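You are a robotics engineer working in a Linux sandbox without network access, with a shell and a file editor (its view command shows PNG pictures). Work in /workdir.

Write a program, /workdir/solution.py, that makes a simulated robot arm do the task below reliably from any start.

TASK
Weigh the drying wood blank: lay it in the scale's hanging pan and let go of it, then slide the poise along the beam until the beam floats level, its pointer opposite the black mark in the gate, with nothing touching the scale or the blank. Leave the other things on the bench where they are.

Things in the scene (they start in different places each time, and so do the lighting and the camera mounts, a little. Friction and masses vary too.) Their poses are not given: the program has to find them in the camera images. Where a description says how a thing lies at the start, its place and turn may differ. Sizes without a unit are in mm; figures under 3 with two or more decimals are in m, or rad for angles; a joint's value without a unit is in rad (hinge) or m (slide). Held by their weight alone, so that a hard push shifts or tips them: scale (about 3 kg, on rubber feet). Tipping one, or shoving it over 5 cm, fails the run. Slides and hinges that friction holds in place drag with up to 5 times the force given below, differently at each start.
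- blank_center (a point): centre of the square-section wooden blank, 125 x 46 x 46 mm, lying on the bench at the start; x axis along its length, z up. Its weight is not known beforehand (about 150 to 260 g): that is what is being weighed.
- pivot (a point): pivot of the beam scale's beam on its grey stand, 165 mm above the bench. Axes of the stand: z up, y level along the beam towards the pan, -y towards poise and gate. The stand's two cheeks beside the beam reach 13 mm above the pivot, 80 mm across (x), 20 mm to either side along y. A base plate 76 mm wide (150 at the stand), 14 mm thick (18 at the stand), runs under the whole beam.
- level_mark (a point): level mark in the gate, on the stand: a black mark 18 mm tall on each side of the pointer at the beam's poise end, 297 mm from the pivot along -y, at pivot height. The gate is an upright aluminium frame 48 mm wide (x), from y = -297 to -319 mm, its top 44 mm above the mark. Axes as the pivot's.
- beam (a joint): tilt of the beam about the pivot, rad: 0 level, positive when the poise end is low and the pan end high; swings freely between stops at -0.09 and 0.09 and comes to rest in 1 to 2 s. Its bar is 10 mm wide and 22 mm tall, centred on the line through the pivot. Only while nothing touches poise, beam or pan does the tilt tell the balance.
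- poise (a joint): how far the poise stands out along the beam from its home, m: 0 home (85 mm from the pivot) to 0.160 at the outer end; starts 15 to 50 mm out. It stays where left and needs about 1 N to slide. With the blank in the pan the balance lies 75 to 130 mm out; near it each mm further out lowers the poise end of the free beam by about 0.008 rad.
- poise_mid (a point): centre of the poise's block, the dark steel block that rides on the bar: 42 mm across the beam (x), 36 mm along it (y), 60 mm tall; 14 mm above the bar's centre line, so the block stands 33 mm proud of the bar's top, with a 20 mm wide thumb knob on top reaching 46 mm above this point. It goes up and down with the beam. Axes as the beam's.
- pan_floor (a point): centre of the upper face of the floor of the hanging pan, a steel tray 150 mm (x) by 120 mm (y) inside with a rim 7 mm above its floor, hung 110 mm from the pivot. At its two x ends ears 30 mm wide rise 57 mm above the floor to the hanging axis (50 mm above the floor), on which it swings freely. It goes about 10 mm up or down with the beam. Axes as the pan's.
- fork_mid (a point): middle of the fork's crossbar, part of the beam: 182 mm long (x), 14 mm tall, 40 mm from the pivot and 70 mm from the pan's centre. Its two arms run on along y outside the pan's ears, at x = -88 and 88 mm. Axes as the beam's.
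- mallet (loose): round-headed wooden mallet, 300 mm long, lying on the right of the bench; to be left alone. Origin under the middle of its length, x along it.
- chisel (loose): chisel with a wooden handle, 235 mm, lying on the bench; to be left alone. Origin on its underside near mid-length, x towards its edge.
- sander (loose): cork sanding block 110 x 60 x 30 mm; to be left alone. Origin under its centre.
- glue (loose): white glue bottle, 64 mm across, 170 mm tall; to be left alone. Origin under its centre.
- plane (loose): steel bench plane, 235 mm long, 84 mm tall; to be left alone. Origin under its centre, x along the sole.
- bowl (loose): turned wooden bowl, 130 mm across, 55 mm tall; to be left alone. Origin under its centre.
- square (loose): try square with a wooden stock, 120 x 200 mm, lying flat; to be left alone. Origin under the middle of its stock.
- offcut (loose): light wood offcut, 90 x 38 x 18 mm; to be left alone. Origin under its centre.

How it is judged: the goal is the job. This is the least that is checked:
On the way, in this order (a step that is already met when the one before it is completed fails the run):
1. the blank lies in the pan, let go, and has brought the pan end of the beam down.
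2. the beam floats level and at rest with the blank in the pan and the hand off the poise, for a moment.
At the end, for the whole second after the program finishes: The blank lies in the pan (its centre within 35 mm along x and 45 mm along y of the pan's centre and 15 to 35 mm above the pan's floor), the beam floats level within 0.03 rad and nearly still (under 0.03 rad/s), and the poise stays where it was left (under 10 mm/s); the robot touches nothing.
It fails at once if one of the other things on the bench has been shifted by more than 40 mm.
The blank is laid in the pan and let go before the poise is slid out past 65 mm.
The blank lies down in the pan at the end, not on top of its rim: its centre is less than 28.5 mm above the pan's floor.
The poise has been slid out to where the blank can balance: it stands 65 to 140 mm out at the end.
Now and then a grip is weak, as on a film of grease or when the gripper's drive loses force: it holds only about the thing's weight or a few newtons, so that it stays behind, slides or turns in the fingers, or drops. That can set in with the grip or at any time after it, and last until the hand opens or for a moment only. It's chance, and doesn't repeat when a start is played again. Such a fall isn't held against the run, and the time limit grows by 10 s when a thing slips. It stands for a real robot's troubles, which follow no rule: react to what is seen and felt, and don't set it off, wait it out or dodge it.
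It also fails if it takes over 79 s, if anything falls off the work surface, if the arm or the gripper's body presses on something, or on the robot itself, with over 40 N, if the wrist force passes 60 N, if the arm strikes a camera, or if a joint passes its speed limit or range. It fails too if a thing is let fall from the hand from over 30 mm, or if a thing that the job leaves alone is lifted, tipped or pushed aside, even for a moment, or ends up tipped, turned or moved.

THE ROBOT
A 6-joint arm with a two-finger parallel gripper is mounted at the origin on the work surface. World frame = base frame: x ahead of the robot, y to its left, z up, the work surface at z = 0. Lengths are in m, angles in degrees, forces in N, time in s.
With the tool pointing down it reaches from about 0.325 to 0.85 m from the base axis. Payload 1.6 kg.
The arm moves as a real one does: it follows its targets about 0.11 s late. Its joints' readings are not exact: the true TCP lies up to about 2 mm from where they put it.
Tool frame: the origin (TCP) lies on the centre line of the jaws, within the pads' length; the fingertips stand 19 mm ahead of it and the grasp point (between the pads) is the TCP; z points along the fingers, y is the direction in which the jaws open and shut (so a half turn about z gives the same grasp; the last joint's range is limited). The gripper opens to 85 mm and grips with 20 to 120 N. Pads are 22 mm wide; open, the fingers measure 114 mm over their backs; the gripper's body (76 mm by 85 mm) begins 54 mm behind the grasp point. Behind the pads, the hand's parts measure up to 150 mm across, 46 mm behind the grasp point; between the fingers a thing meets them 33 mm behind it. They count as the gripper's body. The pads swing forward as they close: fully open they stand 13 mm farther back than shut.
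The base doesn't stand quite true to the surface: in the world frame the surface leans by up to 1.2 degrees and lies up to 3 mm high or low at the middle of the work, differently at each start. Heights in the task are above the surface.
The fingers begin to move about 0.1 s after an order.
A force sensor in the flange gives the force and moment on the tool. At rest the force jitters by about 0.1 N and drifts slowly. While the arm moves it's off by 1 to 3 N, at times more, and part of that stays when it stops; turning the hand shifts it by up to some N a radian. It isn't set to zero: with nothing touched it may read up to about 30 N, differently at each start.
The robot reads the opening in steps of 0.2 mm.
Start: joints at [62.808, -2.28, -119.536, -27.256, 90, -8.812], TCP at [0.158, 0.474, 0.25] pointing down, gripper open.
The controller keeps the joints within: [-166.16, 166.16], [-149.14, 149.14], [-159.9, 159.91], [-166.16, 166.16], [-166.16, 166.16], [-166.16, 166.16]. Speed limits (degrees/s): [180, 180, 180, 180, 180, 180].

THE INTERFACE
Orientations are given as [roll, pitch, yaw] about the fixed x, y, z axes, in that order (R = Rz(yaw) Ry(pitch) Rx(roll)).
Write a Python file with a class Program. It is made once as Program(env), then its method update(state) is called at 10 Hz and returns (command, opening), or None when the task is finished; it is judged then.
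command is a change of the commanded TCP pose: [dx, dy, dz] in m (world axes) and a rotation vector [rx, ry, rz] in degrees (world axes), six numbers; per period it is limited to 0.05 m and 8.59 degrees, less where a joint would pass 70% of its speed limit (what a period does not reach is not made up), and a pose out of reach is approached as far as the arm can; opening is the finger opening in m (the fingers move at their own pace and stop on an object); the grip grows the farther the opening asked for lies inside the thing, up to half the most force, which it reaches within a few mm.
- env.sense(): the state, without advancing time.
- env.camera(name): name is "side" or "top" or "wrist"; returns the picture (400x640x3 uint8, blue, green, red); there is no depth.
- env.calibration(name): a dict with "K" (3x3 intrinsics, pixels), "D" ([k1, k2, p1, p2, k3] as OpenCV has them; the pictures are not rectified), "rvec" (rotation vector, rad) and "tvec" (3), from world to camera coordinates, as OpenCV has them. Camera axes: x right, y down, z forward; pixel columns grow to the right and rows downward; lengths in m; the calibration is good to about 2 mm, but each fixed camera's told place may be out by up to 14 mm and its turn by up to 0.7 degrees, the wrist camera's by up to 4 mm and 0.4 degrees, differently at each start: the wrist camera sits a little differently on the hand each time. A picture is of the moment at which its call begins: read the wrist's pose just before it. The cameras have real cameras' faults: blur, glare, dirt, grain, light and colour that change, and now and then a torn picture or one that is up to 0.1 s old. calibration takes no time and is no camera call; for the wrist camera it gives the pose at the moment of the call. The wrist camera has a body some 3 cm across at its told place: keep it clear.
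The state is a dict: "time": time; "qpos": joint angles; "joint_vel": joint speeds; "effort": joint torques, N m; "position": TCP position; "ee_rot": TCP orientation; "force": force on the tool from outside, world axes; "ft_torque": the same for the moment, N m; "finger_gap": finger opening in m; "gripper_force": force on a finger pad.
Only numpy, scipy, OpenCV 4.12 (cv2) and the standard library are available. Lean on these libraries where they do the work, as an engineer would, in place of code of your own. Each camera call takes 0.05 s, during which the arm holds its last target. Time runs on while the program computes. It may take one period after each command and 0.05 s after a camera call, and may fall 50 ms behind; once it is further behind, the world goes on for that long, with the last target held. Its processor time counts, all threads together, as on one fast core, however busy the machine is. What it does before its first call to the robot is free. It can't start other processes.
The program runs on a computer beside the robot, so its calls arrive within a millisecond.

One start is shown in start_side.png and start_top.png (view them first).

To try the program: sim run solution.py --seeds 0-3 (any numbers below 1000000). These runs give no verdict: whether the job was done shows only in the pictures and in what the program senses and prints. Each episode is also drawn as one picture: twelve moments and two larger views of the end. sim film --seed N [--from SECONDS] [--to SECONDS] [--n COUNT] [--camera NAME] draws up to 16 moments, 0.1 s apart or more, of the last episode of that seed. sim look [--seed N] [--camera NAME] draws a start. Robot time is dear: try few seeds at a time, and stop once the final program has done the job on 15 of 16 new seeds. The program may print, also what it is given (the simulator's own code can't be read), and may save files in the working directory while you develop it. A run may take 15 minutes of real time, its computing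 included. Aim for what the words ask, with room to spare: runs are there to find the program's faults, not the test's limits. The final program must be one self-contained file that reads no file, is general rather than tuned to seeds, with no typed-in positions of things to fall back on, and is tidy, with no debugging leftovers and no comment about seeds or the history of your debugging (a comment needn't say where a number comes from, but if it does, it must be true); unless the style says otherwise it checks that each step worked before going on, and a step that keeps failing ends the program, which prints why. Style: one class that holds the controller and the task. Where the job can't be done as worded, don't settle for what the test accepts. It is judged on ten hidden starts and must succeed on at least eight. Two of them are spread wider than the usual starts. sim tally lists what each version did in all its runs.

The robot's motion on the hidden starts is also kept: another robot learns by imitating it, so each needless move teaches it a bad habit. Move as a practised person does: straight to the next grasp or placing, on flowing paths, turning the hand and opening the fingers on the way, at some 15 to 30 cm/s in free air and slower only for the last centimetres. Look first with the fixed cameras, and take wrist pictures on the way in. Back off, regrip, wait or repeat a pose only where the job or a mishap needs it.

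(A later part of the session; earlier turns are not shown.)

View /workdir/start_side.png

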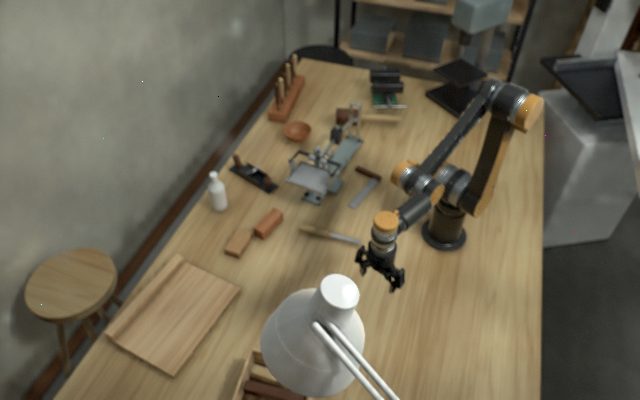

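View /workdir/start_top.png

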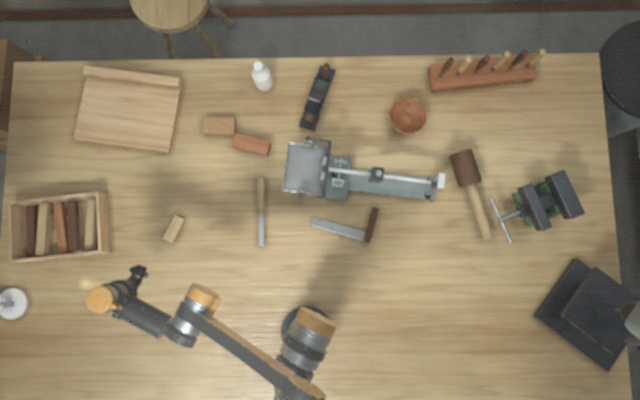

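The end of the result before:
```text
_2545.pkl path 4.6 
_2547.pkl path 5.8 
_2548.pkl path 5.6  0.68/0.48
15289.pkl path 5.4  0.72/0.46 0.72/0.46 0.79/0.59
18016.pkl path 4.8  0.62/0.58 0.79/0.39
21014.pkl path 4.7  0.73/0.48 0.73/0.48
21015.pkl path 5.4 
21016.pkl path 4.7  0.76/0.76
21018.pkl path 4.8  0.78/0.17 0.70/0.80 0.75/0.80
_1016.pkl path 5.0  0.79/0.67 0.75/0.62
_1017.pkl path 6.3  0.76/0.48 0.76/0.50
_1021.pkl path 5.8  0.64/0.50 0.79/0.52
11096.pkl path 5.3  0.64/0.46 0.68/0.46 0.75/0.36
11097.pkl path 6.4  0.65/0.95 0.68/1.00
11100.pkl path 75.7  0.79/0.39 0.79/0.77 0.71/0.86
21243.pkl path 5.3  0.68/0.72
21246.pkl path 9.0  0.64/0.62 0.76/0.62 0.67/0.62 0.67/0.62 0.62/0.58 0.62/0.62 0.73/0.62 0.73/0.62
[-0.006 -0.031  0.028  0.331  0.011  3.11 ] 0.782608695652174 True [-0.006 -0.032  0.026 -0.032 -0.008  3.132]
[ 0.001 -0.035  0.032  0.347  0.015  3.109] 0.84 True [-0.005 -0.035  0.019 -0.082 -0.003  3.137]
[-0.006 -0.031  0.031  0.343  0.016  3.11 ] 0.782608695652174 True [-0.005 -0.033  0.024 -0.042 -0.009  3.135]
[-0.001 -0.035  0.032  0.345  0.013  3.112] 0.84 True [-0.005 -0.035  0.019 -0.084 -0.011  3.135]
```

```bash
cd /workdir && wc -l solution.py && sed -n 1,480p solution.py
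```

```bash
cd /workdir && sed -n 480,1000p solution.py
```

```text
1030 solution.py
"""Weigh a wood blank on a beam scale.

The fixed cameras find the scale and the blank roughly. From then on, box models of both are
fitted to the edges in wrist pictures. The blank is laid in the pan; then the open fingers
straddle the poise and nudge it along the beam until the free beam rests level.
"""
from collections import deque, namedtuple
from contextlib import suppress
from itertools import count
from types import SimpleNamespace

import cv2
import numpy as np
from scipy import ndimage
from scipy.spatial.transform import Rotation

cv2.setNumThreads(1)

# ---------------------------------------------------------------- the things, as boxes

PIVOT_HEIGHT = 0.165
BEAM_STOP = 0.09
POISE_HOME = 0.085
PAN_ARM = 0.110
PAN_DROP = 0.050
BLANK_SIDE = 0.046

# A thing's state is x, y, z, roll, pitch, yaw (m, rad); the scale's goes on with its joints.
ROLL, PITCH, YAW, TILT, POISE, SWING = range(3, 9)
STAND, BEAM, RIDER, PAN = range(4)

# How a part's outline shows: weights on the steps in lightness, blueness and redness from
# outside to inside, first for the steps as they are, then for their sizes whatever the sign.
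DARK = (-1.0, 0.3, 0, 0, 0, 0)
GREY = (0, 1.0, 0, 0.4, 0, 0)
SHINY = (0, 0.4, 0, 0.8, 0.4, 0)
REDDISH = (-0.25, 0, 3.0, 0.25, 0, 0)
CREASE = (0, 0, 0, 0.5, 0.3, 0)
PLAIN = (0, 0, 0, 0, 0, 0)

Boxes = namedtuple("Boxes", "body low high bevel look")
CORNERS = np.array([[c >> axis & 1 for axis in range(3)] for c in range(8)], bool)
EDGES = np.array([(c, c | 1 << axis) for c in range(8) for axis in range(3) if not c >> axis & 1])


def boxes(*rows):
    """Boxes from rows of (body, x range, y range, z range, bevel, look), in mm."""
    spans = np.array([row[1:4] for row in rows], float) / 1000
    return Boxes(np.array([row[0] for row in rows]), spans.min(2), spans.max(2),
                 np.array([row[4] for row in rows]) / 1000, np.array([row[5] for row in rows]))


def both_sides(body, x, *rest):
    return (body, x, *rest), (body, (-x[0], -x[1]), *rest)


SCALE = boxes(
    (STAND, (-38, 38), (-336, 136), (-163, -151), 3, GREY),  # base plate
    (STAND, (-75, 75), (-40, 40), (-163, -147), 3, GREY),  # its wide part
    *both_sides(STAND, (26, 33), (-20, 20), (-147, 13), 2, PLAIN),  # cheeks
    *both_sides(STAND, (16.5, 24), (-319, -297), (-151, 38), 0, SHINY),  # gate posts
    (STAND, (-24, 24), (-319, -297), (38, 44), 0, SHINY),  # gate top
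    *both_sides(STAND, (13, 16.4), (-297, -292.6), (-9, 9), 0, DARK),  # level marks
    (BEAM, (-5, 5), (-290, 35), (-11, 11), 0, SHINY),  # bar
    (BEAM, (-2.5, 2.5), (-312, -290), (-1.5, 1.5), 0, DARK),  # pointer
    (BEAM, (-91, 91), (35.5, 45.2), (-6.5, 6.5), 1, DARK),  # crossbar
    *both_sides(BEAM, (85.3, 91), (45, 120), (-6, 6), 1, DARK),  # fork arms
    *both_sides(BEAM, (11, 36), (42, 65), (-11, 11), 0, PLAIN),  # counterweights
    (RIDER, (-20, 20), (-17, 17), (-15, 42), 0, PLAIN),  # poise, whose sides mirror the bench
    (RIDER, (-20.5, 20.5), (-17.7, 17.7), (42.8, 43), 0, DARK),  # its top
    (RIDER, (-20.5, 20.5), (-17.7, 17.7), (-15.2, -15), 0, SHINY),  # its foot
    (RIDER, (-9, 9), (-9, 9), (44, 60), 0, PLAIN),  # its knob
    (PAN, (-78.6, 78.6), (-63.5, 63.5), (-54, -43), 0, SHINY),  # tray
    *both_sides(PAN, (78.8, 81.2), (-15, 15), (-43, 7), 0, SHINY))  # ears
BLANK = boxes((0, (-62.5, 62.5), (-23, 23), (-23, 23), 2.5, REDDISH))
SANDER = boxes((0, (-55, 55), (-30, 30), (-23, 7), 2, REDDISH))


def turn(axis, angle):
    """Rotation matrix about the x (0), y (1) or z (2) axis."""
    return cv2.Rodrigues(np.eye(3)[axis] * angle)[0]


def attitude(state):
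    return turn(2, state[YAW]) @ turn(1, state[PITCH]) @ turn(0, state[ROLL])


def frames(state):
    """Rotations and origins of a thing's bodies."""
    base, origin = attitude(state), state[:3]
    if len(state) == 6:
        return base[None], origin[None]
    beam = base @ turn(0, state[TILT])
    return (np.array([base, beam, beam, base @ turn(0, state[SWING])]),
            origin + np.outer([0, 0, -POISE_HOME - state[POISE], PAN_ARM], beam[:, 1]))


def corners_of(parts, state):
    """World corners of a thing's parts, as an array (part, corner, 3)."""
    rotations, origins = (array[parts.body] for array in frames(state))
    corners = np.where(CORNERS, parts.high[:, None], parts.low[:, None])
    return corners @ rotations.transpose(0, 2, 1) + origins[:, None]


def fingertip(gap):
    """How far the fingertips stand ahead of the TCP at this opening."""
    return np.sqrt(0.0575 ** 2 - (gap / 2 - 0.0057) ** 2) - 0.0382


def finger_boxes(gap):
    """Generous boxes round the fingers, for what they hide from the wrist camera."""
    tip, half = -1000 * fingertip(gap), 500 * gap
    rows = [(0, (-40, 16), (-45, 45), (62, 75), 0, PLAIN)]
    for side in (1, -1):
        rows += [(0, (-13, 13), (side * (half - 1), side * (half + 13)), (tip - 3, tip + 40), 0, PLAIN),
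                 (0, (-15, 15), (side * (half - 4), side * (half + 35)), (tip + 38, 75), 0, PLAIN),
                 (0, (-20, 20), (side * (half - 13), side * (half + 15)), (tip + 54, 75), 0, PLAIN)]
    return boxes(*rows)


def pad_boxes(gap):
    """The black faces of the finger pads."""
    tip, half = -1000 * fingertip(gap), 500 * gap
    return boxes(*((0, (-11, 11), (side * half, side * (half + 1.2)), (tip, tip + 37), 0, DARK)
                   for side in (1, -1)))


# ---------------------------------------------------------------- seeing

LOG_LEVELS = np.log(np.arange(256, dtype=np.float32) + 12)
# From the logarithms of blue, green and red to lightness, blueness and redness.
CHANNELS = np.array([[0.3, 0.4, 0.3], [1, 0, -1], [0, -1, 1]], np.float32)

BLUENESS, REDNESS = 1, 2
CONTRAST_RANGE = {BLUENESS: (-0.15, 0.6), REDNESS: (-0.03, 0.3)}

View = namedtuple("View", "colour matrix rotation origin")


def make_view(picture, calibration):
    """A picture without distortion, as lightness, blueness and redness, and where it was taken."""
    if np.any(calibration["D"]):
        picture = cv2.undistort(picture, calibration["K"], calibration["D"])
    rotation = cv2.Rodrigues(np.asarray(calibration["rvec"], float))[0]
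    return View(cv2.transform(cv2.LUT(picture, LOG_LEVELS), CHANNELS), calibration["K"],
                rotation, -rotation.T @ np.ravel(calibration["tvec"]))


def project(view, points):
    """Pixels and depths of world points."""
    rays = (points - view.origin) @ (view.matrix @ view.rotation).T
    depth = np.maximum(rays[..., 2], 0.01)
    return rays[..., :2] / depth[..., None], depth


def hidden(eye, points, parts, state):
    """Which of the parts (columns) stand between the eye and each point (rows)."""
    rotations, origins = (array[parts.body] for array in frames(state))
    start = np.einsum("pji,pj->pi", rotations, eye - origins)
    rays = ((points - eye) @ rotations).transpose(1, 0, 2) + 1e-12
    near, far = (parts.low - start) / rays, (parts.high - start) / rays
    enter, leave = np.minimum(near, far).max(2), np.maximum(near, far).min(2)
    return (enter < np.minimum(leave, 0.99)) & (leave > 0)


def outline(view, parts, state, screens, piece=18):
    """The visible edges of the parts, cut into pieces of about so many pixels."""
    rotations, origins = (array[parts.body] for array in frames(state))
    low, high = parts.low + parts.bevel[:, None], parts.high - parts.bevel[:, None]
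    eye = np.einsum("pji,pj->pi", rotations, view.origin - origins)[:, None]
    facing = np.where(CORNERS, eye > high[:, None], eye < low[:, None])
    across = CORNERS[EDGES[:, 0]] == CORNERS[EDGES[:, 1]]
    faces_seen = (facing[:, EDGES[:, 0]] & across).sum(2)
    part, edge = np.nonzero((faces_seen > 0) & parts.look.any(1)[:, None])
    crease = faces_seen[part, edge] == 2
    ends = np.where(CORNERS[EDGES[edge]], high[part, None], low[part, None])
    ends += (0.7 * (crease * parts.bevel[part])[:, None] * (2 * CORNERS[EDGES[edge, 0]] - 1) * across[edge])[:, None]

    def to_world(local, owner):
        return np.einsum("nij,nj->ni", rotations[owner], local) + origins[owner]

    first, last = (project(view, to_world(ends[:, i], part))[0] for i in (0, 1))
    length = np.linalg.norm(last - first, axis=1) + 1e-9
    normal = (last - first)[:, ::-1] * [1, -1] / length[:, None]
    middle = project(view, to_world((low + high)[part] / 2, part))[0]
    normal *= np.where(((first - middle) * normal).sum(1) < 0, -1, 1)[:, None]
    cuts = np.where(length > 7, np.clip(np.round(length / piece), 1, 40), 0).astype(int)
    line = np.repeat(np.arange(len(cuts)), cuts)
    share = (np.arange(len(line)) - (np.cumsum(cuts) - cuts)[line] + 0.5) / cuts[line]
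    local = ends[line, 0] + share[:, None] * (ends[line, 1] - ends[line, 0])
    points = to_world(local, part[line])
    pixel, depth = project(view, points)
    blocked = hidden(view.origin, points, parts, state)
    blocked[np.arange(len(line)), part[line]] = False
    keep = (np.abs(pixel - [320, 200]) < [312, 192]).all(1) & ~blocked.any(1)
    for screen in screens:
        keep &= ~hidden(view.origin, points, *screen).any(1)
    line = line[keep]
    part, crease, normal = part[line], crease[line], normal[line]
    bulge = ~crease * parts.bevel[part] * view.matrix[0, 0] / depth[keep]
    return SimpleNamespace(part=part, crease=crease, local=local[keep], normal=normal,
                           pixel=pixel[keep] + normal * bulge[:, None],
                           length=np.minimum(length[line] / cuts[line], 2 * piece),
                           look=np.where(crease[:, None], CREASE, parts.look[part]))


def edge_profiles(view, pieces, offsets, width):
    """How much each piece looks like its outline at each offset along its normal, 0 to 1."""
    spacing = offsets[1] - offsets[0]
    pad = max(1, int(round(width / spacing)))
    steps = offsets[0] + spacing * np.arange(-pad, len(offsets) + pad)
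    along = pieces.normal[:, ::-1] * [1, -1] * pieces.length[:, None]
    strips = pieces.pixel[:, None] + np.linspace(-0.4, 0.4, 8)[:, None] * along[:, None]
    grid = (strips[:, :, None].astype(np.float32)
            + (steps[:, None] * pieces.normal[:, None, None]).astype(np.float32))
    colour = cv2.remap(view.colour, grid.reshape(-1, len(steps), 2), None, cv2.INTER_LINEAR,
                       borderMode=cv2.BORDER_REPLICATE).reshape(-1, 8, len(steps), 3).mean(1)
    colour = ndimage.gaussian_filter1d(colour, 0.6 * pad, axis=1)
    step = colour[:, :-2 * pad] - colour[:, 2 * pad:]
    strength = np.maximum(np.einsum("nsc,nc->ns", np.dstack([step, np.abs(step)]), pieces.look), 0)
    return strength, strength ** 2 / (strength ** 2 + max(0.5 * np.median(strength.max(1)), 0.04) ** 2)


def fit_outline(view, parts, prior, deviations, screens=()):
    """Fit a thing's state to the edges in a view, from a Gaussian prior.

    A sampled search finds the best match within the prior; reweighted least squares sharpens it.
    Gives the state, the pieces of outline with which of them found an edge, and as support the
    share of the silhouette that did; or None if too little of the thing is in view.
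    """
    random, covariance = np.random.default_rng(0), np.diag(np.square(deviations))
    state, spread, precision = prior.copy(), covariance, np.linalg.inv(covariance)
    for stage in range(4):
        pieces = outline(view, parts, state, screens)
        if (~pieces.crease).sum() < 8:
            return None
        body, rows = parts.body[pieces.part], np.arange(len(pieces.part))
        shifted = []
        for nudged in state + np.vstack([np.zeros(len(state)), 1e-5 * np.eye(len(state))]):
            rotations, origins = frames(nudged)
            points = np.einsum("nij,nj->ni", rotations[body], pieces.local) + origins[body]
            shifted.append((project(view, points)[0] * pieces.normal).sum(1))
        jacobian = (np.array(shifted[1:]) - shifted[0]).T / 1e-5
        reach = np.clip(3 * np.sqrt(((jacobian @ spread) * jacobian).sum(1).max()), 5, 90)
        offsets = np.linspace(-reach, reach, 61 if reach > 10 else 31)
        spacing = offsets[1] - offsets[0]
        strength, match = edge_profiles(view, pieces, offsets, max(1.0, spacing))
        change = np.zeros(len(state))
        if stage < 2:
            for blur in (2.5, 1.7, 1.2, 0.8):
                smooth = ndimage.gaussian_filter1d(match, blur, axis=1)
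                smooth[:, [0, -1]] = smooth.mean(1, keepdims=True)
                trials = change + random.standard_normal((600, len(state))) @ np.linalg.cholesky(spread).T
                trials[0] = change
                bins = np.clip((trials @ jacobian.T + reach) / spacing + 0.5, 0, len(offsets) - 1)
                away = state + trials - prior
                score = smooth[rows, bins.astype(int)].sum(1) - 0.15 * ((away @ precision) * away).sum(1)
                best = trials[np.argsort(-score)[:20]]
                change, spread = best[:5].mean(0), np.cov(best.T) + 0.1 * spread
            spread = 4 * spread + 0.01 * covariance
        else:
            spread = 1e-3 * spread
        peak = (strength >= ndimage.maximum_filter1d(strength, 3, axis=1)) & (match > 0.25)
        peak[:, [0, -1]] = False
        before, after = np.roll(strength, 1, 1), np.roll(strength, -1, 1)
        place = offsets + peak * spacing * 0.5 * (after - before) / (np.abs(2 * strength - before - after) + 1e-9)
        for softness in np.array([2.5, 2, 1.5, 1.2, 1]) * max(1.0, spacing):
            miss = place - (jacobian @ change)[:, None]
            merit = peak * match / (1 + (miss / softness) ** 2) ** 2
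            choice = merit.argmax(1)
            weight = merit[rows, choice] / (1.5 * softness) ** 2
            information = precision + jacobian.T @ (weight[:, None] * jacobian)
            change = np.linalg.solve(information, jacobian.T @ (weight * place[rows, choice])
                                     + precision @ (prior - state))
        state = state + change
    pieces.found = (np.abs(miss[rows, choice]) < 1.8) & peak[rows, choice]
    return SimpleNamespace(state=state, pieces=pieces, support=pieces.found[~pieces.crease].mean())


def bench_grid(cell):
    """Places on the bench round the arm's reach, as an array (x, y, 2)."""
    return np.dstack(np.meshgrid(np.arange(0.1, 0.92, cell), np.arange(-0.64, 0.7, cell), indexing="ij"))


def within_reach(grid):
    distance = np.linalg.norm(grid, axis=2)
    return (distance > 0.3) & (distance < 0.85) & (grid[..., 0] > 0.18) & (np.abs(grid[..., 1]) < 0.62)


def match_silhouette(view, parts, states, grid, level, channel):
    """Score a thing's silhouette at each place of the grid, for each of the given turns.

    The thing must stand out from the bench in the given colour channel. Gives the cube of the
    correlation times the root of the contrast, as an array (turn, x, y).
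    """
    cell = grid[1, 0, 0] - grid[0, 0, 0]
    pixel = project(view, np.dstack([grid, np.full(grid.shape[:2], level)]))[0].astype(np.float32)
    seen = (np.abs(pixel - [320, 200]) < [318, 198]).all(2)
    if not seen.any():
        return np.zeros((len(states), *seen.shape), np.float32)
    grain = 0.5 * cell * view.matrix[0, 0] / view.origin[2]
    feature = cv2.remap(cv2.GaussianBlur(view.colour[..., channel], (0, 0), grain), pixel, None, cv2.INTER_LINEAR)
    feature = cv2.GaussianBlur(feature, (0, 0), 0.6) - np.median(feature[seen])
    feature = np.clip(feature * seen, *CONTRAST_RANGE[channel])
    scores = []
    for state in states:
        rays = corners_of(parts, state) - view.origin
        shadows = (view.origin + rays * (level - view.origin[2]) / rays[..., 2:] - state[:3])[..., 1::-1] / cell
        radius = int(np.abs(shadows).max()) + 5
        inside = np.zeros((2 * radius + 1,) * 2, np.uint8)
        for shadow in shadows + radius:
            shadow += 0.45 * np.sign(shadow.mean(0) - shadow)
            cv2.fillConvexPoly(inside, cv2.convexHull((16 * shadow).astype(np.int32)), 1, shift=4)
        around = cv2.dilate(inside, np.ones((5, 5), np.uint8)) - inside
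        inside, around = (mask.astype(np.float32) / (2 * mask.sum()) for mask in (inside, around))
        contrast = np.maximum(cv2.filter2D(feature, -1, inside - around), 0)
        mean, square = (cv2.filter2D(image, -1, inside + around) for image in (feature, feature ** 2))
        correlation = contrast / np.sqrt(np.maximum(square - mean ** 2, 0) + 0.006 ** 2)
        scores.append(correlation ** 3 * np.sqrt(contrast) * seen)
    return np.array(scores, np.float32)


def best_match(scores, states, grid, allowed):
    """The place and turn that the views' scores agree on best, allowing for their mounts' errors."""
    cell = grid[1, 0, 0] - grid[0, 0, 0]
    slack = np.array([1, round(0.018 / cell), round(0.018 / cell)])
    total = sum(ndimage.maximum_filter(score, 2 * slack + 1, mode="wrap") + 0.2 * score for score in scores)
    index = np.array(np.unravel_index((total * allowed).argmax(), total.shape))
    spans = [np.arange(i - r, i + r + 1) for i, r in zip(index, slack)]
    window = np.ix_(*(span % size for span, size in zip(spans, total.shape)))
    peaks, weights = [], []
    for score in scores:
        near = score[window]
        peaks.append([span[i] for span, i in zip(spans, np.unravel_index(near.argmax(), near.shape))])
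        weights.append(near.max() ** 2 + 1e-12)
    place = np.average(peaks, 0, weights)
    state = states[index[0]].copy()
    state[YAW] += (place[0] - index[0]) * (states[1][YAW] - states[0][YAW])
    state[:2] = grid[0, 0] + cell * place[1:]
    return state, (total * allowed).max()


# ---------------------------------------------------------------- the hand

# A hand pose is a state like a thing's, of the tool frame turned so that z points up the fingers.
TOOL_TO_HAND = np.diag([1.0, -1.0, -1.0])

PERIOD = 0.1
FAST, BRISK, SLOW, CREEP = 0.28, 0.16, 0.08, 0.05  # m/s
LEVERS = np.array([1, 1, 1, 0.5, 0.5, 0.2])  # what a change of each part of a pose counts for, in m
TOUCH, KNOCK = 9.0, 14.0  # N: changes of force that stop a careful move, and any move
FIRM_GRIP = 15.0  # N
PICTURE_LAG = 0.008  # s

GRIP_DEPTH = 0.021  # of the fingertips below the blank's top
GAP_AROUND_BLANK = 0.064
GAP_GRIP = 0.036
GAP_RELEASE = 0.054
GAP_AROUND_POISE = 0.060
CARRY_HEIGHT = 0.085  # of the TCP above the pivot
LEVEL, ON_STOP = 0.014, 0.082  # rad
TILT_PER_METRE = 8.3  # of poise travel
BALANCE_RANGE = (0.075, 0.130)

# What the hand sweeps on its way in: fingers, knuckles, inner links, body and camera.
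SWEEP = boxes((0, (-11, 11), (-45, 45), (-14, 20), 0, PLAIN),
              (0, (-14, 14), (-69, 69), (20, 300), 0, PLAIN),
              (0, (-20, 20), (-48, 48), (25, 300), 0, PLAIN),
              (0, (-38, 38), (-43, 43), (54, 300), 0, PLAIN),
              (0, (38, 88), (-42, 15), (105, 300), 0, PLAIN))
# Leans of the hand (roll, pitch) for reaching in beside the scale, the most upright first.
LEANS = sorted(((np.radians(roll), np.radians(pitch))
                for roll in (0, 10, -10, 17, -17, 24, -24) for pitch in (0, 10, -10, 20, -20, 30, -30)),
               key=lambda lean: 0.4 * (lean[0] != 0) + abs(lean[0]) + 1.2 * abs(lean[1]))

# Standard deviations of a state about its last estimate: a narrow search, then a wide one.
BLANK_LYING = ([0.005, 0.005, 0.004, 0.006, 0.006, 0.03], [0.014, 0.014, 0.005, 0.006, 0.006, 0.1])
BLANK_HELD = ([0.0015, 0.001, 0.0015, 0.005, 0.01, 0.015], [0.005, 0.001, 0.008, 0.005, 0.25, 0.015])
BLANK_IN_PAN = ([0.005, 0.006, 0.005, 0.08, 0.03, 0.04], [0.012, 0.012, 0.01, 0.2, 0.1, 0.15])
SCALE_EMPTY = ([0.004, 0.004, 0.003, 0.004, 0.004, 0.012, 0.003, 0.008, 0.01],
               [0.014, 0.014, 0.005, 0.008, 0.008, 0.04, 0.003, 0.01, 0.01])
SCALE_LOADED = ([0.002, 0.002, 0.002, 0.004, 0.004, 0.006, 0.06, 0.004, 0.05],
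                [0.008, 0.008, 0.005, 0.008, 0.008, 0.02, 0.06, 0.008, 0.15])


def pose_of(position, rotation):
    return np.r_[position, Rotation.from_matrix(rotation).as_euler("xyz")]


def compose(outer, inner):
    """The pose that is `inner` in the frame of `outer`."""
    rotation = attitude(outer)
    return pose_of(outer[:3] + rotation @ inner[:3], rotation @ attitude(inner))


def inverse(pose):
    rotation = attitude(pose).T
    return pose_of(-rotation @ pose[:3], rotation)


def moved(pose, x=0.0, y=0.0, z=0.0):
    """A pose shifted along its own axes."""
    return np.r_[pose[:3] + attitude(pose) @ [x, y, z], pose[3:6]]


def clearance(hand, points):
    """Distance from what the hand sweeps on its way to a pose to the nearest of the points."""
    local = ((points - hand[:3]) @ attitude(hand))[:, None]
    outside = np.maximum(SWEEP.low - local, local - SWEEP.high)
    return (np.linalg.norm(np.maximum(outside, 0), axis=2) + np.minimum(outside.max(2), 0)).min()


def grasp_pose(blank, roll=0.0, pitch=0.0):
    """The hand round the middle of the blank. Rolled, its lower fingertip stays just off the bench."""
    rise = GAP_AROUND_BLANK / 2 * abs(np.sin(roll))
    height = max(BLANK_SIDE - GRIP_DEPTH, 0.011 + rise + 0.011 * abs(np.sin(pitch)))
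    aside = max(BLANK_SIDE - height - rise, 0) * np.tan(roll) / 2
    tips = np.array([0, aside, height - BLANK_SIDE / 2, roll, pitch, 0])
    return compose(blank, moved(tips, z=fingertip(GAP_AROUND_BLANK if roll else BLANK_SIDE)))


def subset(parts, body):
    return Boxes(*(field[parts.body == body] for field in parts))


def share_found(fit, body):
    """The share of the outline of one of the scale's bodies that a fit found in the picture."""
    chosen = (SCALE.body[fit.pieces.part] == body) & ~fit.pieces.crease
    return fit.pieces.found[chosen].sum() / max(chosen.sum(), 8)


def thing(parts, state):
    return SimpleNamespace(parts=parts, state=state, seen=False, sure=False)


class Program:
    """The task, written as generators that yield once per control period.

    A mishap that can be mended raises InterruptedError; one that ends the job raises RuntimeError.
    """

    def __init__(self, env):
        self.env = env
        self.steps = self.weigh()
        self.sensed = None
        self.velocity = np.zeros(3)
        self.opening = 0.085
        self.lead = None  # where the hand is heading; the command is the mean of its last few values
        self.trail = deque(maxlen=3)
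        self.sent = None  # the pose that the commands so far add up to
        self.path = deque(maxlen=4)  # the last few poses commanded
        self.camera_shift = np.zeros(3)
        self.scale = self.blank = None
        self.held = None  # the blank's pose in the hand's frame
        self.lean = (0.0, 0.0)

    def update(self, state):
        before, self.sensed = self.sensed, state
        if before is None:
            self.true_up()
        else:
            self.velocity = (state["position"] - before["position"]) / max(state["time"] - before["time"], PERIOD)
            self.make_up()
        try:
            next(self.steps)
        except StopIteration:
            return None
        except (RuntimeError, InterruptedError) as reason:
            print("Stopped:", reason)
            return None
        self.trail.append(self.lead)
        target = np.mean(self.trail, axis=0)
        spin = Rotation.from_matrix(attitude(target) @ attitude(self.sent).T).as_rotvec(degrees=True)
        command, self.sent = np.r_[target[:3] - self.sent[:3], spin], target
        self.path.append(target)
        return command, self.opening

    def weigh(self):
        self.calibrate_wrist()
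        yield from self.load_pan()
```

```text
        yield from self.load_pan()
        yield from self.balance()
        yield from self.go(moved(self.lead, z=0.05), BRISK, rest=4)

    # ------------------------------------------------------------ moving

    def hand(self):
        rotation = Rotation.from_euler("xyz", self.sensed["ee_rot"], degrees=True).as_matrix()
        return pose_of(self.sensed["position"], rotation @ TOOL_TO_HAND)

    def halt(self, pose):
        self.lead = pose
        self.trail.extend([pose] * self.trail.maxlen)

    def true_up(self):
        """With the hand at rest, count the coming commands from where it really is."""
        self.sent = self.hand()
        self.halt(self.sent)
        self.path.extend([self.sent] * self.path.maxlen)

    def make_up(self):
        """Make up for motion that the joints' speed limits cut off, which shows as the hand leaving its path."""
        path = np.array(self.path)
        errors = self.hand() - np.linspace(path[:-1], path[1:], 10).reshape(-1, 6)
        distances = np.linalg.norm(errors * LEVERS, axis=1)
        if distances.min() > 0.01:
            self.sent = self.sent + 0.3 * errors[distances.argmin()]

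    def go(self, goal, speed, look=None, check=None, limit=KNOCK, rest=0):
        """Lead the hand straight to a pose, or to what a function gives as one.

        The next move blends in without a pause, unless the hand is given some periods of rest.
        Calls `look` now and then, and halts on a change of force or if `check` names a mishap.
        """
        force = self.sensed["force"]
        for period in count():
            if np.linalg.norm(self.sensed["force"] - force) > limit:
                self.halt(self.hand())
                raise InterruptedError("the hand met something")
            mishap = check and check()
            if mishap:
                self.halt(np.r_[self.sent[:2], max(self.sent[2], self.hand()[2]), self.sent[3:]])
                raise InterruptedError(mishap)
            if look and period % 3 == 1:
                look()
            way = (goal() if callable(goal) else goal)[:6] - self.lead
            periods = np.ceil(np.linalg.norm((way * LEVERS).reshape(2, 3), axis=1).max() / (speed * PERIOD))
            self.lead = self.lead + way / max(periods, 1)
            yield
            rest -= periods <= 1
            if rest < 0:
                return

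    def rise(self, height, check=None):
        """Draw the hand back along the fingers until it is at least so high."""
        yield from self.go(moved(self.lead, z=max(height - self.lead[2], 0)), FAST, check=check, limit=2 * KNOCK)

    def set_fingers(self, opening):
        """Open or close the fingers, until they stand still."""
        self.opening = opening
        for period in range(10):
            gap = self.sensed["finger_gap"]
            yield
            now = self.sensed["finger_gap"]
            if abs(now - opening) < 0.002 or (period > 1 and abs(now - gap) < 0.0006):
                return

    # ------------------------------------------------------------ looking

    def wrist_view(self):
        self.sensed = self.env.sense()
        calibration = self.env.calibration("wrist")
        view = make_view(self.env.camera("wrist"), calibration)
        return view._replace(origin=view.origin + attitude(self.hand()) @ self.camera_shift)

    def from_hand(self, view):
        """The same view, in the hand's frame."""
        hand = self.hand()
        return view._replace(rotation=view.rotation @ attitude(hand),
                             origin=(view.origin - hand[:3]) @ attitude(hand))

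    def fixed_views(self):
        views = []
        for name in ("top", "side"):
            picture = cv2.addWeighted(self.env.camera(name), 0.5, self.env.camera(name), 0.5, 0)
            views.append(make_view(picture, self.env.calibration(name)))
        return views

    def in_sight(self, point):
        """Whether a point lies well inside the wrist camera's picture."""
        calibration = self.env.calibration("wrist")
        ray = calibration["K"] @ (cv2.Rodrigues(np.asarray(calibration["rvec"], float))[0] @ point
                                  + np.ravel(calibration["tvec"]))
        return ray[2] > 0 and 90 < ray[0] / ray[2] < 550 and 70 < ray[1] / ray[2] < 330

    def screens(self):
        """What of the hand and its load is in the wrist camera's way."""
        hand = self.hand()
        screens = [(finger_boxes(self.sensed["finger_gap"]), hand)]
        if self.held is not None:
            screens.append((BLANK, compose(hand, self.held)))
        return screens

    def track(self, item, view, searches, screens=()):
        """Fit a thing to a wrist view. It counts as sure when a good fit confirms the one before."""
        view, best = view._replace(origin=view.origin - PICTURE_LAG * self.velocity), None
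        for deviations in searches:
            fit = fit_outline(view, item.parts, item.state, deviations, [*self.screens(), *screens])
            if fit and fit.support > (best.support + 0.03 if best else 0.6):
                best = fit
            if best and best.support > 0.78:
                break
        item.sure = False
        if best:
            change = np.abs(best.state - item.state)
            item.sure = item.seen and best.support > 0.68 and change[:3].max() < 0.005 and change[YAW] < 0.03
            item.state, item.seen = best.state, True
        return best

    def calibrate_wrist(self):
        """Correct the wrist camera's place on the hand by where it sees the finger pads."""
        for _ in range(4):
            fit = fit_outline(self.from_hand(self.wrist_view()), pad_boxes(self.sensed["finger_gap"]),
                              np.zeros(6), [0.0025] * 3 + [1e-4] * 3)
            if fit and fit.support > 0.65:
                self.camera_shift = -fit.state[:3]
                return

    def find_scale(self, views):
        grid = bench_grid(0.01)
        turns = [np.array([*grid.mean((0, 1)), PIVOT_HEIGHT, 0, 0, yaw, BEAM_STOP, 0.033, 0])
                 for yaw in np.radians(np.arange(-48, 49, 4))]
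        scores = [match_silhouette(view, SCALE, turns, grid, PIVOT_HEIGHT / 2, BLUENESS) for view in views]
        state, score = best_match(scores, turns, grid, within_reach(grid))
        if score < 0.06:
            raise RuntimeError("the scale is not to be seen")
        self.scale = thing(SCALE, state)

    def find_blank(self, views, near, ruled_out=()):
        """Find what looks more like the blank than like the sanding block, level with a point and
        the nearer to it the better."""
        grid = bench_grid(0.006)
        turns = [np.array([*near[:3], 0, 0, yaw]) for yaw in np.radians(np.arange(0, 180, 12))]
        scores = []
        for view in views:
            rival = match_silhouette(view, SANDER, turns[::2], grid, near[2], REDNESS).max(0)
            scores.append(np.maximum(match_silhouette(view, BLANK, turns, grid, near[2], REDNESS)
                                     - 0.7 * ndimage.maximum_filter(rival, 5), 0))
        weight = within_reach(grid) / (1 + (np.linalg.norm(grid - near[:2], axis=2) / 0.5) ** 2)
        for place in ruled_out:
            weight *= np.linalg.norm(grid - place[:2], axis=2) > 0.06
        return best_match(scores, turns, grid, weight)[0]

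    def pan(self, tilt=None):
        """Pose of the middle of the pan's floor, hanging straight, at the beam's present tilt or a given one."""
        state = self.scale.state
        tilt = state[TILT] if tilt is None else tilt
        return moved(state, y=PAN_ARM * np.cos(tilt), z=PAN_ARM * np.sin(tilt) - PAN_DROP)

    def tray(self):
        """Pose of the middle of the pan's floor as it was last seen, swing included."""
        rotations, origins = frames(self.scale.state)
        return moved(pose_of(origins[PAN], rotations[PAN]), z=-PAN_DROP)

    def carry_height(self):
        return self.scale.state[2] + CARRY_HEIGHT

    # ------------------------------------------------------------ picking the blank up

    def beside_scale(self):
        return np.linalg.norm(self.blank.state[:2] - self.pan()[:2]) < 0.2

    def blank_on_pan(self):
        return self.blank.state[2] > self.pan(-BEAM_STOP)[2]

    def scale_points(self):
        """Points along the edges of the scale's parts near the blank."""
        ends = corners_of(SCALE, self.scale.state)[SCALE.body != RIDER][:, EDGES]
        points = np.linspace(ends[:, :, 0], ends[:, :, 1], 12).reshape(-1, 3)
        points = points[np.linalg.norm(points[:, :2] - self.blank.state[:2], axis=1) < 0.16]
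        return np.vstack([points, self.scale.state[:3]])

    def plan_grasp(self):
        """Choose the way round that turns the hand least, and the least lean that clears the scale.
        Gives the room that is left."""
        state = self.blank.state
        midway = (self.lead[YAW] + self.scale.state[YAW]) / 2
        state = compose(state, np.array([0, 0, 0, 0, 0, np.pi * round((midway - state[YAW]) / np.pi)]))
        self.blank.state, self.lean = state, (0.0, 0.0)
        if self.blank_on_pan():
            return compose(inverse(self.scale.state[:6]), state)[1] - (PAN_ARM - 0.015)
        points, best = self.scale_points(), -np.inf
        for lean in LEANS:
            room = clearance(grasp_pose(state, *lean), points)
            if room > best:
                self.lean, best = lean, room
            if room > 0.007:
                break
        return best

    def grasp(self, back=0.0):
        return moved(grasp_pose(self.blank.state, *self.lean), z=back)

    def look_at_blank(self):
        if not self.in_sight(self.blank.state[:3]):
            return
        view, screens = self.wrist_view(), []
        if self.beside_scale() and not self.blank_on_pan():
            if not self.scale.sure:
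                self.track(self.scale, view, SCALE_EMPTY)
            screens.append((SCALE, self.scale.state))
        fit = self.track(self.blank, view, BLANK_IN_PAN if self.blank_on_pan() else BLANK_LYING, screens)
        if fit and fit.support < 0.8:
            rival = fit_outline(view, SANDER, fit.state, BLANK_LYING[1], self.screens() + screens)
            if rival and rival.support > fit.support:
                self.blank.seen = self.blank.sure = False
        if fit:
            self.plan_grasp()

    def hover(self, back, done):
        """Come to a place over the blank and look until `done` holds; False if it never does."""
        yield from self.go(lambda: self.grasp(back), FAST if back > 0.1 else BRISK, self.look_at_blank)
        for _ in range(7):
            self.look_at_blank()
            if done():
                return True
            yield from self.go(self.grasp(back), SLOW)
        return False

    def reach_blank(self):
        """Come down to just above the blank, making sure of it on the way. False if it isn't there."""
        self.plan_grasp()
        self.opening = GAP_AROUND_BLANK
        if self.lead[2] > self.blank.state[2] + 0.14:
            if not (yield from self.hover(max(0.19 - self.blank.state[2], 0.11), lambda: self.blank.seen)):
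                return False
        return (yield from self.hover(0.07, lambda: self.blank.sure))

    def draw_blank_clear(self):
        """With the leaning fingers round the blank, draw it away from the pan while righting the hand."""
        away, points = -np.sign(self.lean[0]), self.scale_points()
        for distance in np.arange(0.01, 0.12, 0.005):
            place = moved(self.blank.state, y=away * distance)
            if clearance(grasp_pose(place), points) > 0.012:
                break
        self.blank, self.lean = thing(BLANK, place), (0.0, 0.0)
        slack = (GAP_AROUND_BLANK - BLANK_SIDE) / 2
        yield from self.go(moved(self.grasp(), y=away * slack), SLOW, rest=3)
        self.track(self.blank, self.wrist_view(), BLANK_LYING)
        self.blank.state[2] = place[2]

    def grip_blank(self):
        """Lower the fingers round the blank and close them on it."""
        if self.plan_grasp() < -0.002:
            raise RuntimeError("the blank lies where the hand can't get round it")
        yield from self.go(self.grasp(0.025), SLOW if self.blank_on_pan() else BRISK, limit=TOUCH)
        if self.lean[0]:
            yield from self.go(self.grasp(), SLOW, limit=TOUCH, rest=2)
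            yield from self.draw_blank_clear()
        yield from self.go(self.grasp(), SLOW, limit=TOUCH, rest=2)
        for _ in range(3):
            yield from self.set_fingers(GAP_GRIP)
            if abs(self.sensed["finger_gap"] - BLANK_SIDE) > 0.004:
                raise InterruptedError("the fingers missed the blank")
            if self.sensed["gripper_force"] > FIRM_GRIP:
                self.held = compose(inverse(self.hand()), self.blank.state) * [1, 0, 1, 0, 1, 0]
                return
            print("The grip is weak; gripping again.")
            yield from self.set_fingers(GAP_RELEASE)
        raise InterruptedError("the grip stays weak")

    # ------------------------------------------------------------ laying it in the pan

    def laying(self, tilt, up=0.0):
        """The hand's pose that has the blank on the pan's floor, a little away from the counterweights."""
        aside = 0.003 + 0.008 * abs(self.held[PITCH])
        return compose(moved(self.pan(tilt), y=aside, z=BLANK_SIDE / 2 + up), inverse(self.held))

    def look_at_load(self):
        """See how the blank sits in the fingers, and the pan once it is in sight."""
        view = self.wrist_view()
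        fingers = [(finger_boxes(self.sensed["finger_gap"]), np.zeros(6))]
        still, slid = [fit_outline(self.from_hand(view), BLANK, self.held, deviations, fingers)
                       for deviations in BLANK_HELD]
        if still and slid:
            fit = slid if slid.pieces.found.mean() > still.pieces.found.mean() + 0.2 else still
            if fit.support > 0.6:
                self.held = fit.state * [1, 0, 1, 0, 1, 0]
        if self.in_sight(self.pan()[:3]):
            self.track(self.scale, view, SCALE_EMPTY)

    def dropped(self):
        return self.sensed["finger_gap"] < BLANK_SIDE - 0.004 and "the blank is out of the fingers"

    def slipped(self):
        tip = np.array([0, 0, -fingertip(BLANK_SIDE), 0, 0, 0])
        depth = BLANK_SIDE / 2 - compose(inverse(self.held), tip)[2]
        return self.dropped() or ((depth < 0.006 or abs(self.held[PITCH]) > 0.65) and "the blank slid in the fingers")

    def loosened(self):
        return self.slipped() or (self.sensed["gripper_force"] < FIRM_GRIP and "the grip has gone weak")

    def lift_blank(self):
        """Lift the blank, clear of the pan's edge if it lies under it."""
        stand = self.scale.state[:6]
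        corners = (corners_of(BLANK, self.blank.state)[0] - stand[:3]) @ attitude(stand)
        under = not self.blank_on_pan() and np.abs(corners[:, 0]).min() < 0.11
        away = attitude(stand)[:, 1] * under * np.clip(0.195 - corners[:, 1].min(), 0, 0.08)
        yield from self.go(moved(self.lead, z=0.03), BRISK, check=self.loosened)
        if away.any():
            yield from self.go(moved(self.lead, z=0.015) + np.r_[away, 0, 0, 0], BRISK, check=self.loosened)
        high = moved(self.lead, z=self.carry_height() - 0.02 - self.lead[2])
        self.scale.state[TILT:] = BEAM_STOP, self.scale.state[POISE], 0
        if not self.beside_scale():
            high[[0, 1, YAW]] += 0.25 * (self.laying(BEAM_STOP) - high)[[0, 1, YAW]]
        yield from self.go(high, FAST, check=self.loosened)

    def lay_blank(self):
        """Bring the blank over the pan and lower it until it has taken the pan most of the way down."""
        self.scale.sure = False
        yield from self.go(lambda: self.laying(BEAM_STOP, CARRY_HEIGHT), FAST, self.look_at_load, self.slipped)
        for _ in range(15):
            yield from self.go(self.laying(BEAM_STOP, 0.07), BRISK, check=self.slipped)
            self.look_at_load()
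            if self.scale.sure:
                break
        else:
            raise RuntimeError("the wrist camera can't make out the pan")
        yield from self.go(lambda: self.laying(BEAM_STOP, 0.016), BRISK, self.look_at_load, self.slipped, TOUCH)
        goal = self.laying(-0.035)
        try:
            yield from self.go(goal, CREEP, check=self.dropped, rest=2)
        except InterruptedError:
            if self.hand()[2] > goal[2] + 0.01:
                raise

    def let_go(self, gap):
        self.held = None
        yield from self.set_fingers(gap)
        if self.sensed["finger_gap"] < gap - 0.004:
            raise RuntimeError("the fingers don't open")

    def look_at_pan(self):
        """Whether the blank lies flat in the pan and has brought the pan down."""
        view = self.wrist_view()
        if not (self.track(self.scale, view, SCALE_LOADED, [(BLANK, self.blank.state)])
                and self.track(self.blank, view, BLANK_IN_PAN)):
            return False
        x, y, z, roll, pitch, _ = compose(inverse(self.tray()), self.blank.state)
        return (abs(x) < 0.015 and abs(y) < 0.042 and -0.012 < z - BLANK_SIDE / 2 < 0.004
                and abs(roll) < 0.2 and abs(pitch) < 0.05 and self.scale.state[TILT] < -0.05)

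    def leave_pan(self):
        """Let go and rise from the pan, checking on the way that the blank lies in it."""
        self.scale.state[TILT] = -BEAM_STOP
        self.blank = thing(BLANK, moved(self.pan(), z=BLANK_SIDE / 2))
        yield from self.let_go(GAP_RELEASE)
        yield from self.go(moved(self.lead, z=0.03), BRISK)
        yield from self.go(moved(self.scale.state, y=PAN_ARM - 0.01, z=CARRY_HEIGHT), FAST)
        for _ in range(8):
            yield
            if self.look_at_pan():
                return
        raise InterruptedError("the blank doesn't lie right in the pan")

    # ------------------------------------------------------------ mending mishaps

    def put_back(self):
        """Set a blank that has slid in the fingers down where it lay."""
        hand, down = self.hand(), self.grasp()
        hanging = hand[2] - corners_of(BLANK, compose(hand, self.held))[..., 2].min()
        down[2] = self.blank.state[2] - BLANK_SIDE / 2 + hanging
        if np.linalg.norm(hand[:2] - down[:2]) > 0.02:
            yield from self.rise(self.scale.state[2] + 0.03 + hanging, self.dropped)
            yield from self.go(np.r_[down[:2], self.lead[2], down[3:]], FAST, check=self.dropped)
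        yield from self.go(down + [0, 0, 0.025, 0, 0, 0], BRISK, check=self.dropped)
        with suppress(InterruptedError):
            yield from self.go(down, CREEP, limit=TOUCH, rest=3)

    def search(self, ruled_out=()):
        """Rise, and find the blank anew near the hand: on the pan if that is down, or on the bench."""
        yield from self.rise(self.carry_height() - 0.03)
        yield from self.go(np.r_[self.lead[:2], self.carry_height() + 0.05, 0, 0, self.lead[YAW]], FAST, rest=5)
        view = self.wrist_view()
        on_pan = moved(self.pan(-BEAM_STOP), z=BLANK_SIDE / 2)
        if np.linalg.norm(self.lead[:2] - on_pan[:2]) < 0.15:
            self.scale.state[TILT] = 0
            if self.track(self.scale, view, SCALE_LOADED) and self.scale.state[TILT] < 0:
                tray = self.tray()
                found = compose(inverse(tray), self.find_blank([view], on_pan))
                self.blank = thing(BLANK, compose(tray, np.r_[found[:2], BLANK_SIDE / 2, 0, 0, found[YAW]]))
                self.track(self.blank, view, BLANK_IN_PAN)
                return
        self.scale.state[TILT] = BEAM_STOP
        near = np.r_[self.lead[:2], self.scale.state[2] - PIVOT_HEIGHT + BLANK_SIDE / 2]
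        self.blank = thing(BLANK, self.find_blank([view, *self.fixed_views()], near, ruled_out))

    def recover(self):
        """After a mishap: rise if the blank is still held well, or else let go and see where it is."""
        if self.held is not None and not self.loosened():
            return (yield from self.rise(self.carry_height(), self.slipped))
        if self.held is not None and not self.dropped():
            yield from self.put_back()
        yield from self.let_go(GAP_AROUND_BLANK)
        if np.linalg.norm(self.lead[:3] - self.blank.state[:3]) < 0.12 and not self.blank_on_pan():
            self.blank = thing(BLANK, self.blank.state)
            yield from self.rise(self.blank.state[2] + 0.08)
        else:
            yield from self.search()

    def load_pan(self):
        views = self.fixed_views()
        self.find_scale(views)
        near = np.r_[moved(self.pan(), y=0.2)[:2], BLANK_SIDE / 2]
        self.blank = thing(BLANK, self.find_blank(views, near))
        ruled_out, mishap = deque(maxlen=2), None
        for _ in range(7):
            try:
                if mishap:
                    yield from self.recover()
                    mishap = None
                if self.held is None:
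                    if self.blank_on_pan() and any(self.look_at_pan() for _ in range(3)):
                        return
                    if not (yield from self.reach_blank()):
                        print("The blank isn't where it seemed to be.")
                        ruled_out.append(self.blank.state)
                        yield from self.search(ruled_out)
                        continue
                    yield from self.grip_blank()
                    yield from self.lift_blank()
                yield from self.lay_blank()
                return (yield from self.leave_pan())
            except InterruptedError as reason:
                print("Mishap:", reason)
                mishap = reason
        raise RuntimeError("the blank could not be laid in the pan")

    # ------------------------------------------------------------ balancing

    def at_poise(self, poise, tilt, height, side=0):
        """The hand astride the poise, the fingertips at a height above the pivot: centred (side 0),
        or with a pad against the poise's inner (1) or outer (-1) face."""
        face = -POISE_HOME - poise + 0.018 * side
        across = [face * np.cos(tilt) - z * np.sin(tilt) for z in (0.024, 0.042)]
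        y = np.mean(across) + side * (np.ptp(across) - GAP_AROUND_POISE) / 2
        return moved(self.scale.state, y=y, z=height + fingertip(GAP_AROUND_POISE))

    def pushing(self, poise, tilt, side=0):
        """As at_poise, with the fingertips a centimetre above the bar."""
        return self.at_poise(poise, tilt, 0.021 + 0.04 * abs(tilt) - (POISE_HOME + poise) * np.sin(tilt), side)

    def watching(self, poise):
        """Astride the poise, just clear of the bar's whole swing."""
        return self.at_poise(poise, 0, 0.018 + (POISE_HOME + poise + 0.045) * BEAM_STOP)

    def look_at_beam(self):
        """Fit the scale to a wrist picture; False unless both poise and stand were made out."""
        before, view, load = self.scale.state, self.wrist_view(), [(BLANK, self.blank.state)]
        fit = self.track(self.scale, view, SCALE_LOADED, load)
        if fit and share_found(fit, RIDER) < 0.6:
            self.scale.state = self.scan_for_poise(view)
            fit = self.track(self.scale, view, SCALE_LOADED, load)
        if fit and min(share_found(fit, RIDER), share_found(fit, STAND)) > 0.5:
            return True
        self.scale.state = before
        return False

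    def scan_for_poise(self, view):
        """The scale's state with the poise where along the bar, near the hand, its outline shows best."""
        states = self.scale.state + np.outer(np.arange(-0.03, 0.031, 0.002), np.eye(9)[POISE])
        rider, screens, scores = subset(SCALE, RIDER), self.screens(), []
        for state in states:
            pieces = outline(view, rider, state, screens)
            scores.append(edge_profiles(view, pieces, np.arange(-4, 5, 2), 2)[0].max(1).sum()
                          if len(pieces.part) else 0)
        return states[np.argmax(scores)]

    def reach_poise(self):
        """Come over the poise's knob, and make sure of its place."""
        def over():
            return self.at_poise(*self.scale.state[[POISE, TILT]], 0.088)

        def look():
            if self.in_sight(frames(self.scale.state)[1][RIDER]):
                self.look_at_beam()

        self.opening = GAP_AROUND_POISE
        self.scale.state[TILT] = np.clip(self.scale.state[TILT], -BEAM_STOP, BEAM_STOP)
        yield from self.go(over, FAST, look)
        for _ in range(15):
            before = frames(self.scale.state)[1][RIDER]
            if self.look_at_beam() and np.linalg.norm(frames(self.scale.state)[1][RIDER] - before) < 0.004:
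                return self.scale.state[[POISE, TILT]]
            yield from self.go(over, SLOW)
        raise RuntimeError("the wrist camera can't make out the poise")

    def slide_poise(self, poise, tilt, target, side):
        """Push the poise to a place with one finger, then draw that finger back from it."""
        yield from self.go(self.pushing(poise, tilt), BRISK, limit=TOUCH)
        if side * (target - poise) > 0.012:
            yield from self.go(self.pushing(poise, tilt, side), SLOW)
            yield from self.go(self.pushing(target - side * 0.008, tilt, side), SLOW)
        yield from self.go(self.pushing(target, tilt, side), CREEP, rest=4)
        self.scale.state[POISE] = target
        yield from self.go(self.pushing(target, tilt), BRISK)
        yield from self.go(self.watching(target), BRISK, rest=3)

    def read_beam(self):
        """Watch the free beam until it rests; gives the poise's place and the tilt."""
        readings, start, stand = [], self.sensed["time"], self.scale.state[:TILT].copy()
        while self.sensed["time"] < start + 7:
            self.scale.state[:TILT] = stand
            if self.look_at_beam():
                readings.append((self.sensed["time"], *self.scale.state[[POISE, TILT]]))
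                times, poises, tilts = np.transpose(readings)
                at_stop = abs(tilts[-1]) > ON_STOP
                since = np.flatnonzero(times <= times[-1] - (0.25 if at_stop else 0.85))
                if len(since) and np.ptp(tilts[since[-1]:]) < 0.005:
                    return np.median(poises[since[-1]:]), np.median(tilts[-3:])
            yield
```

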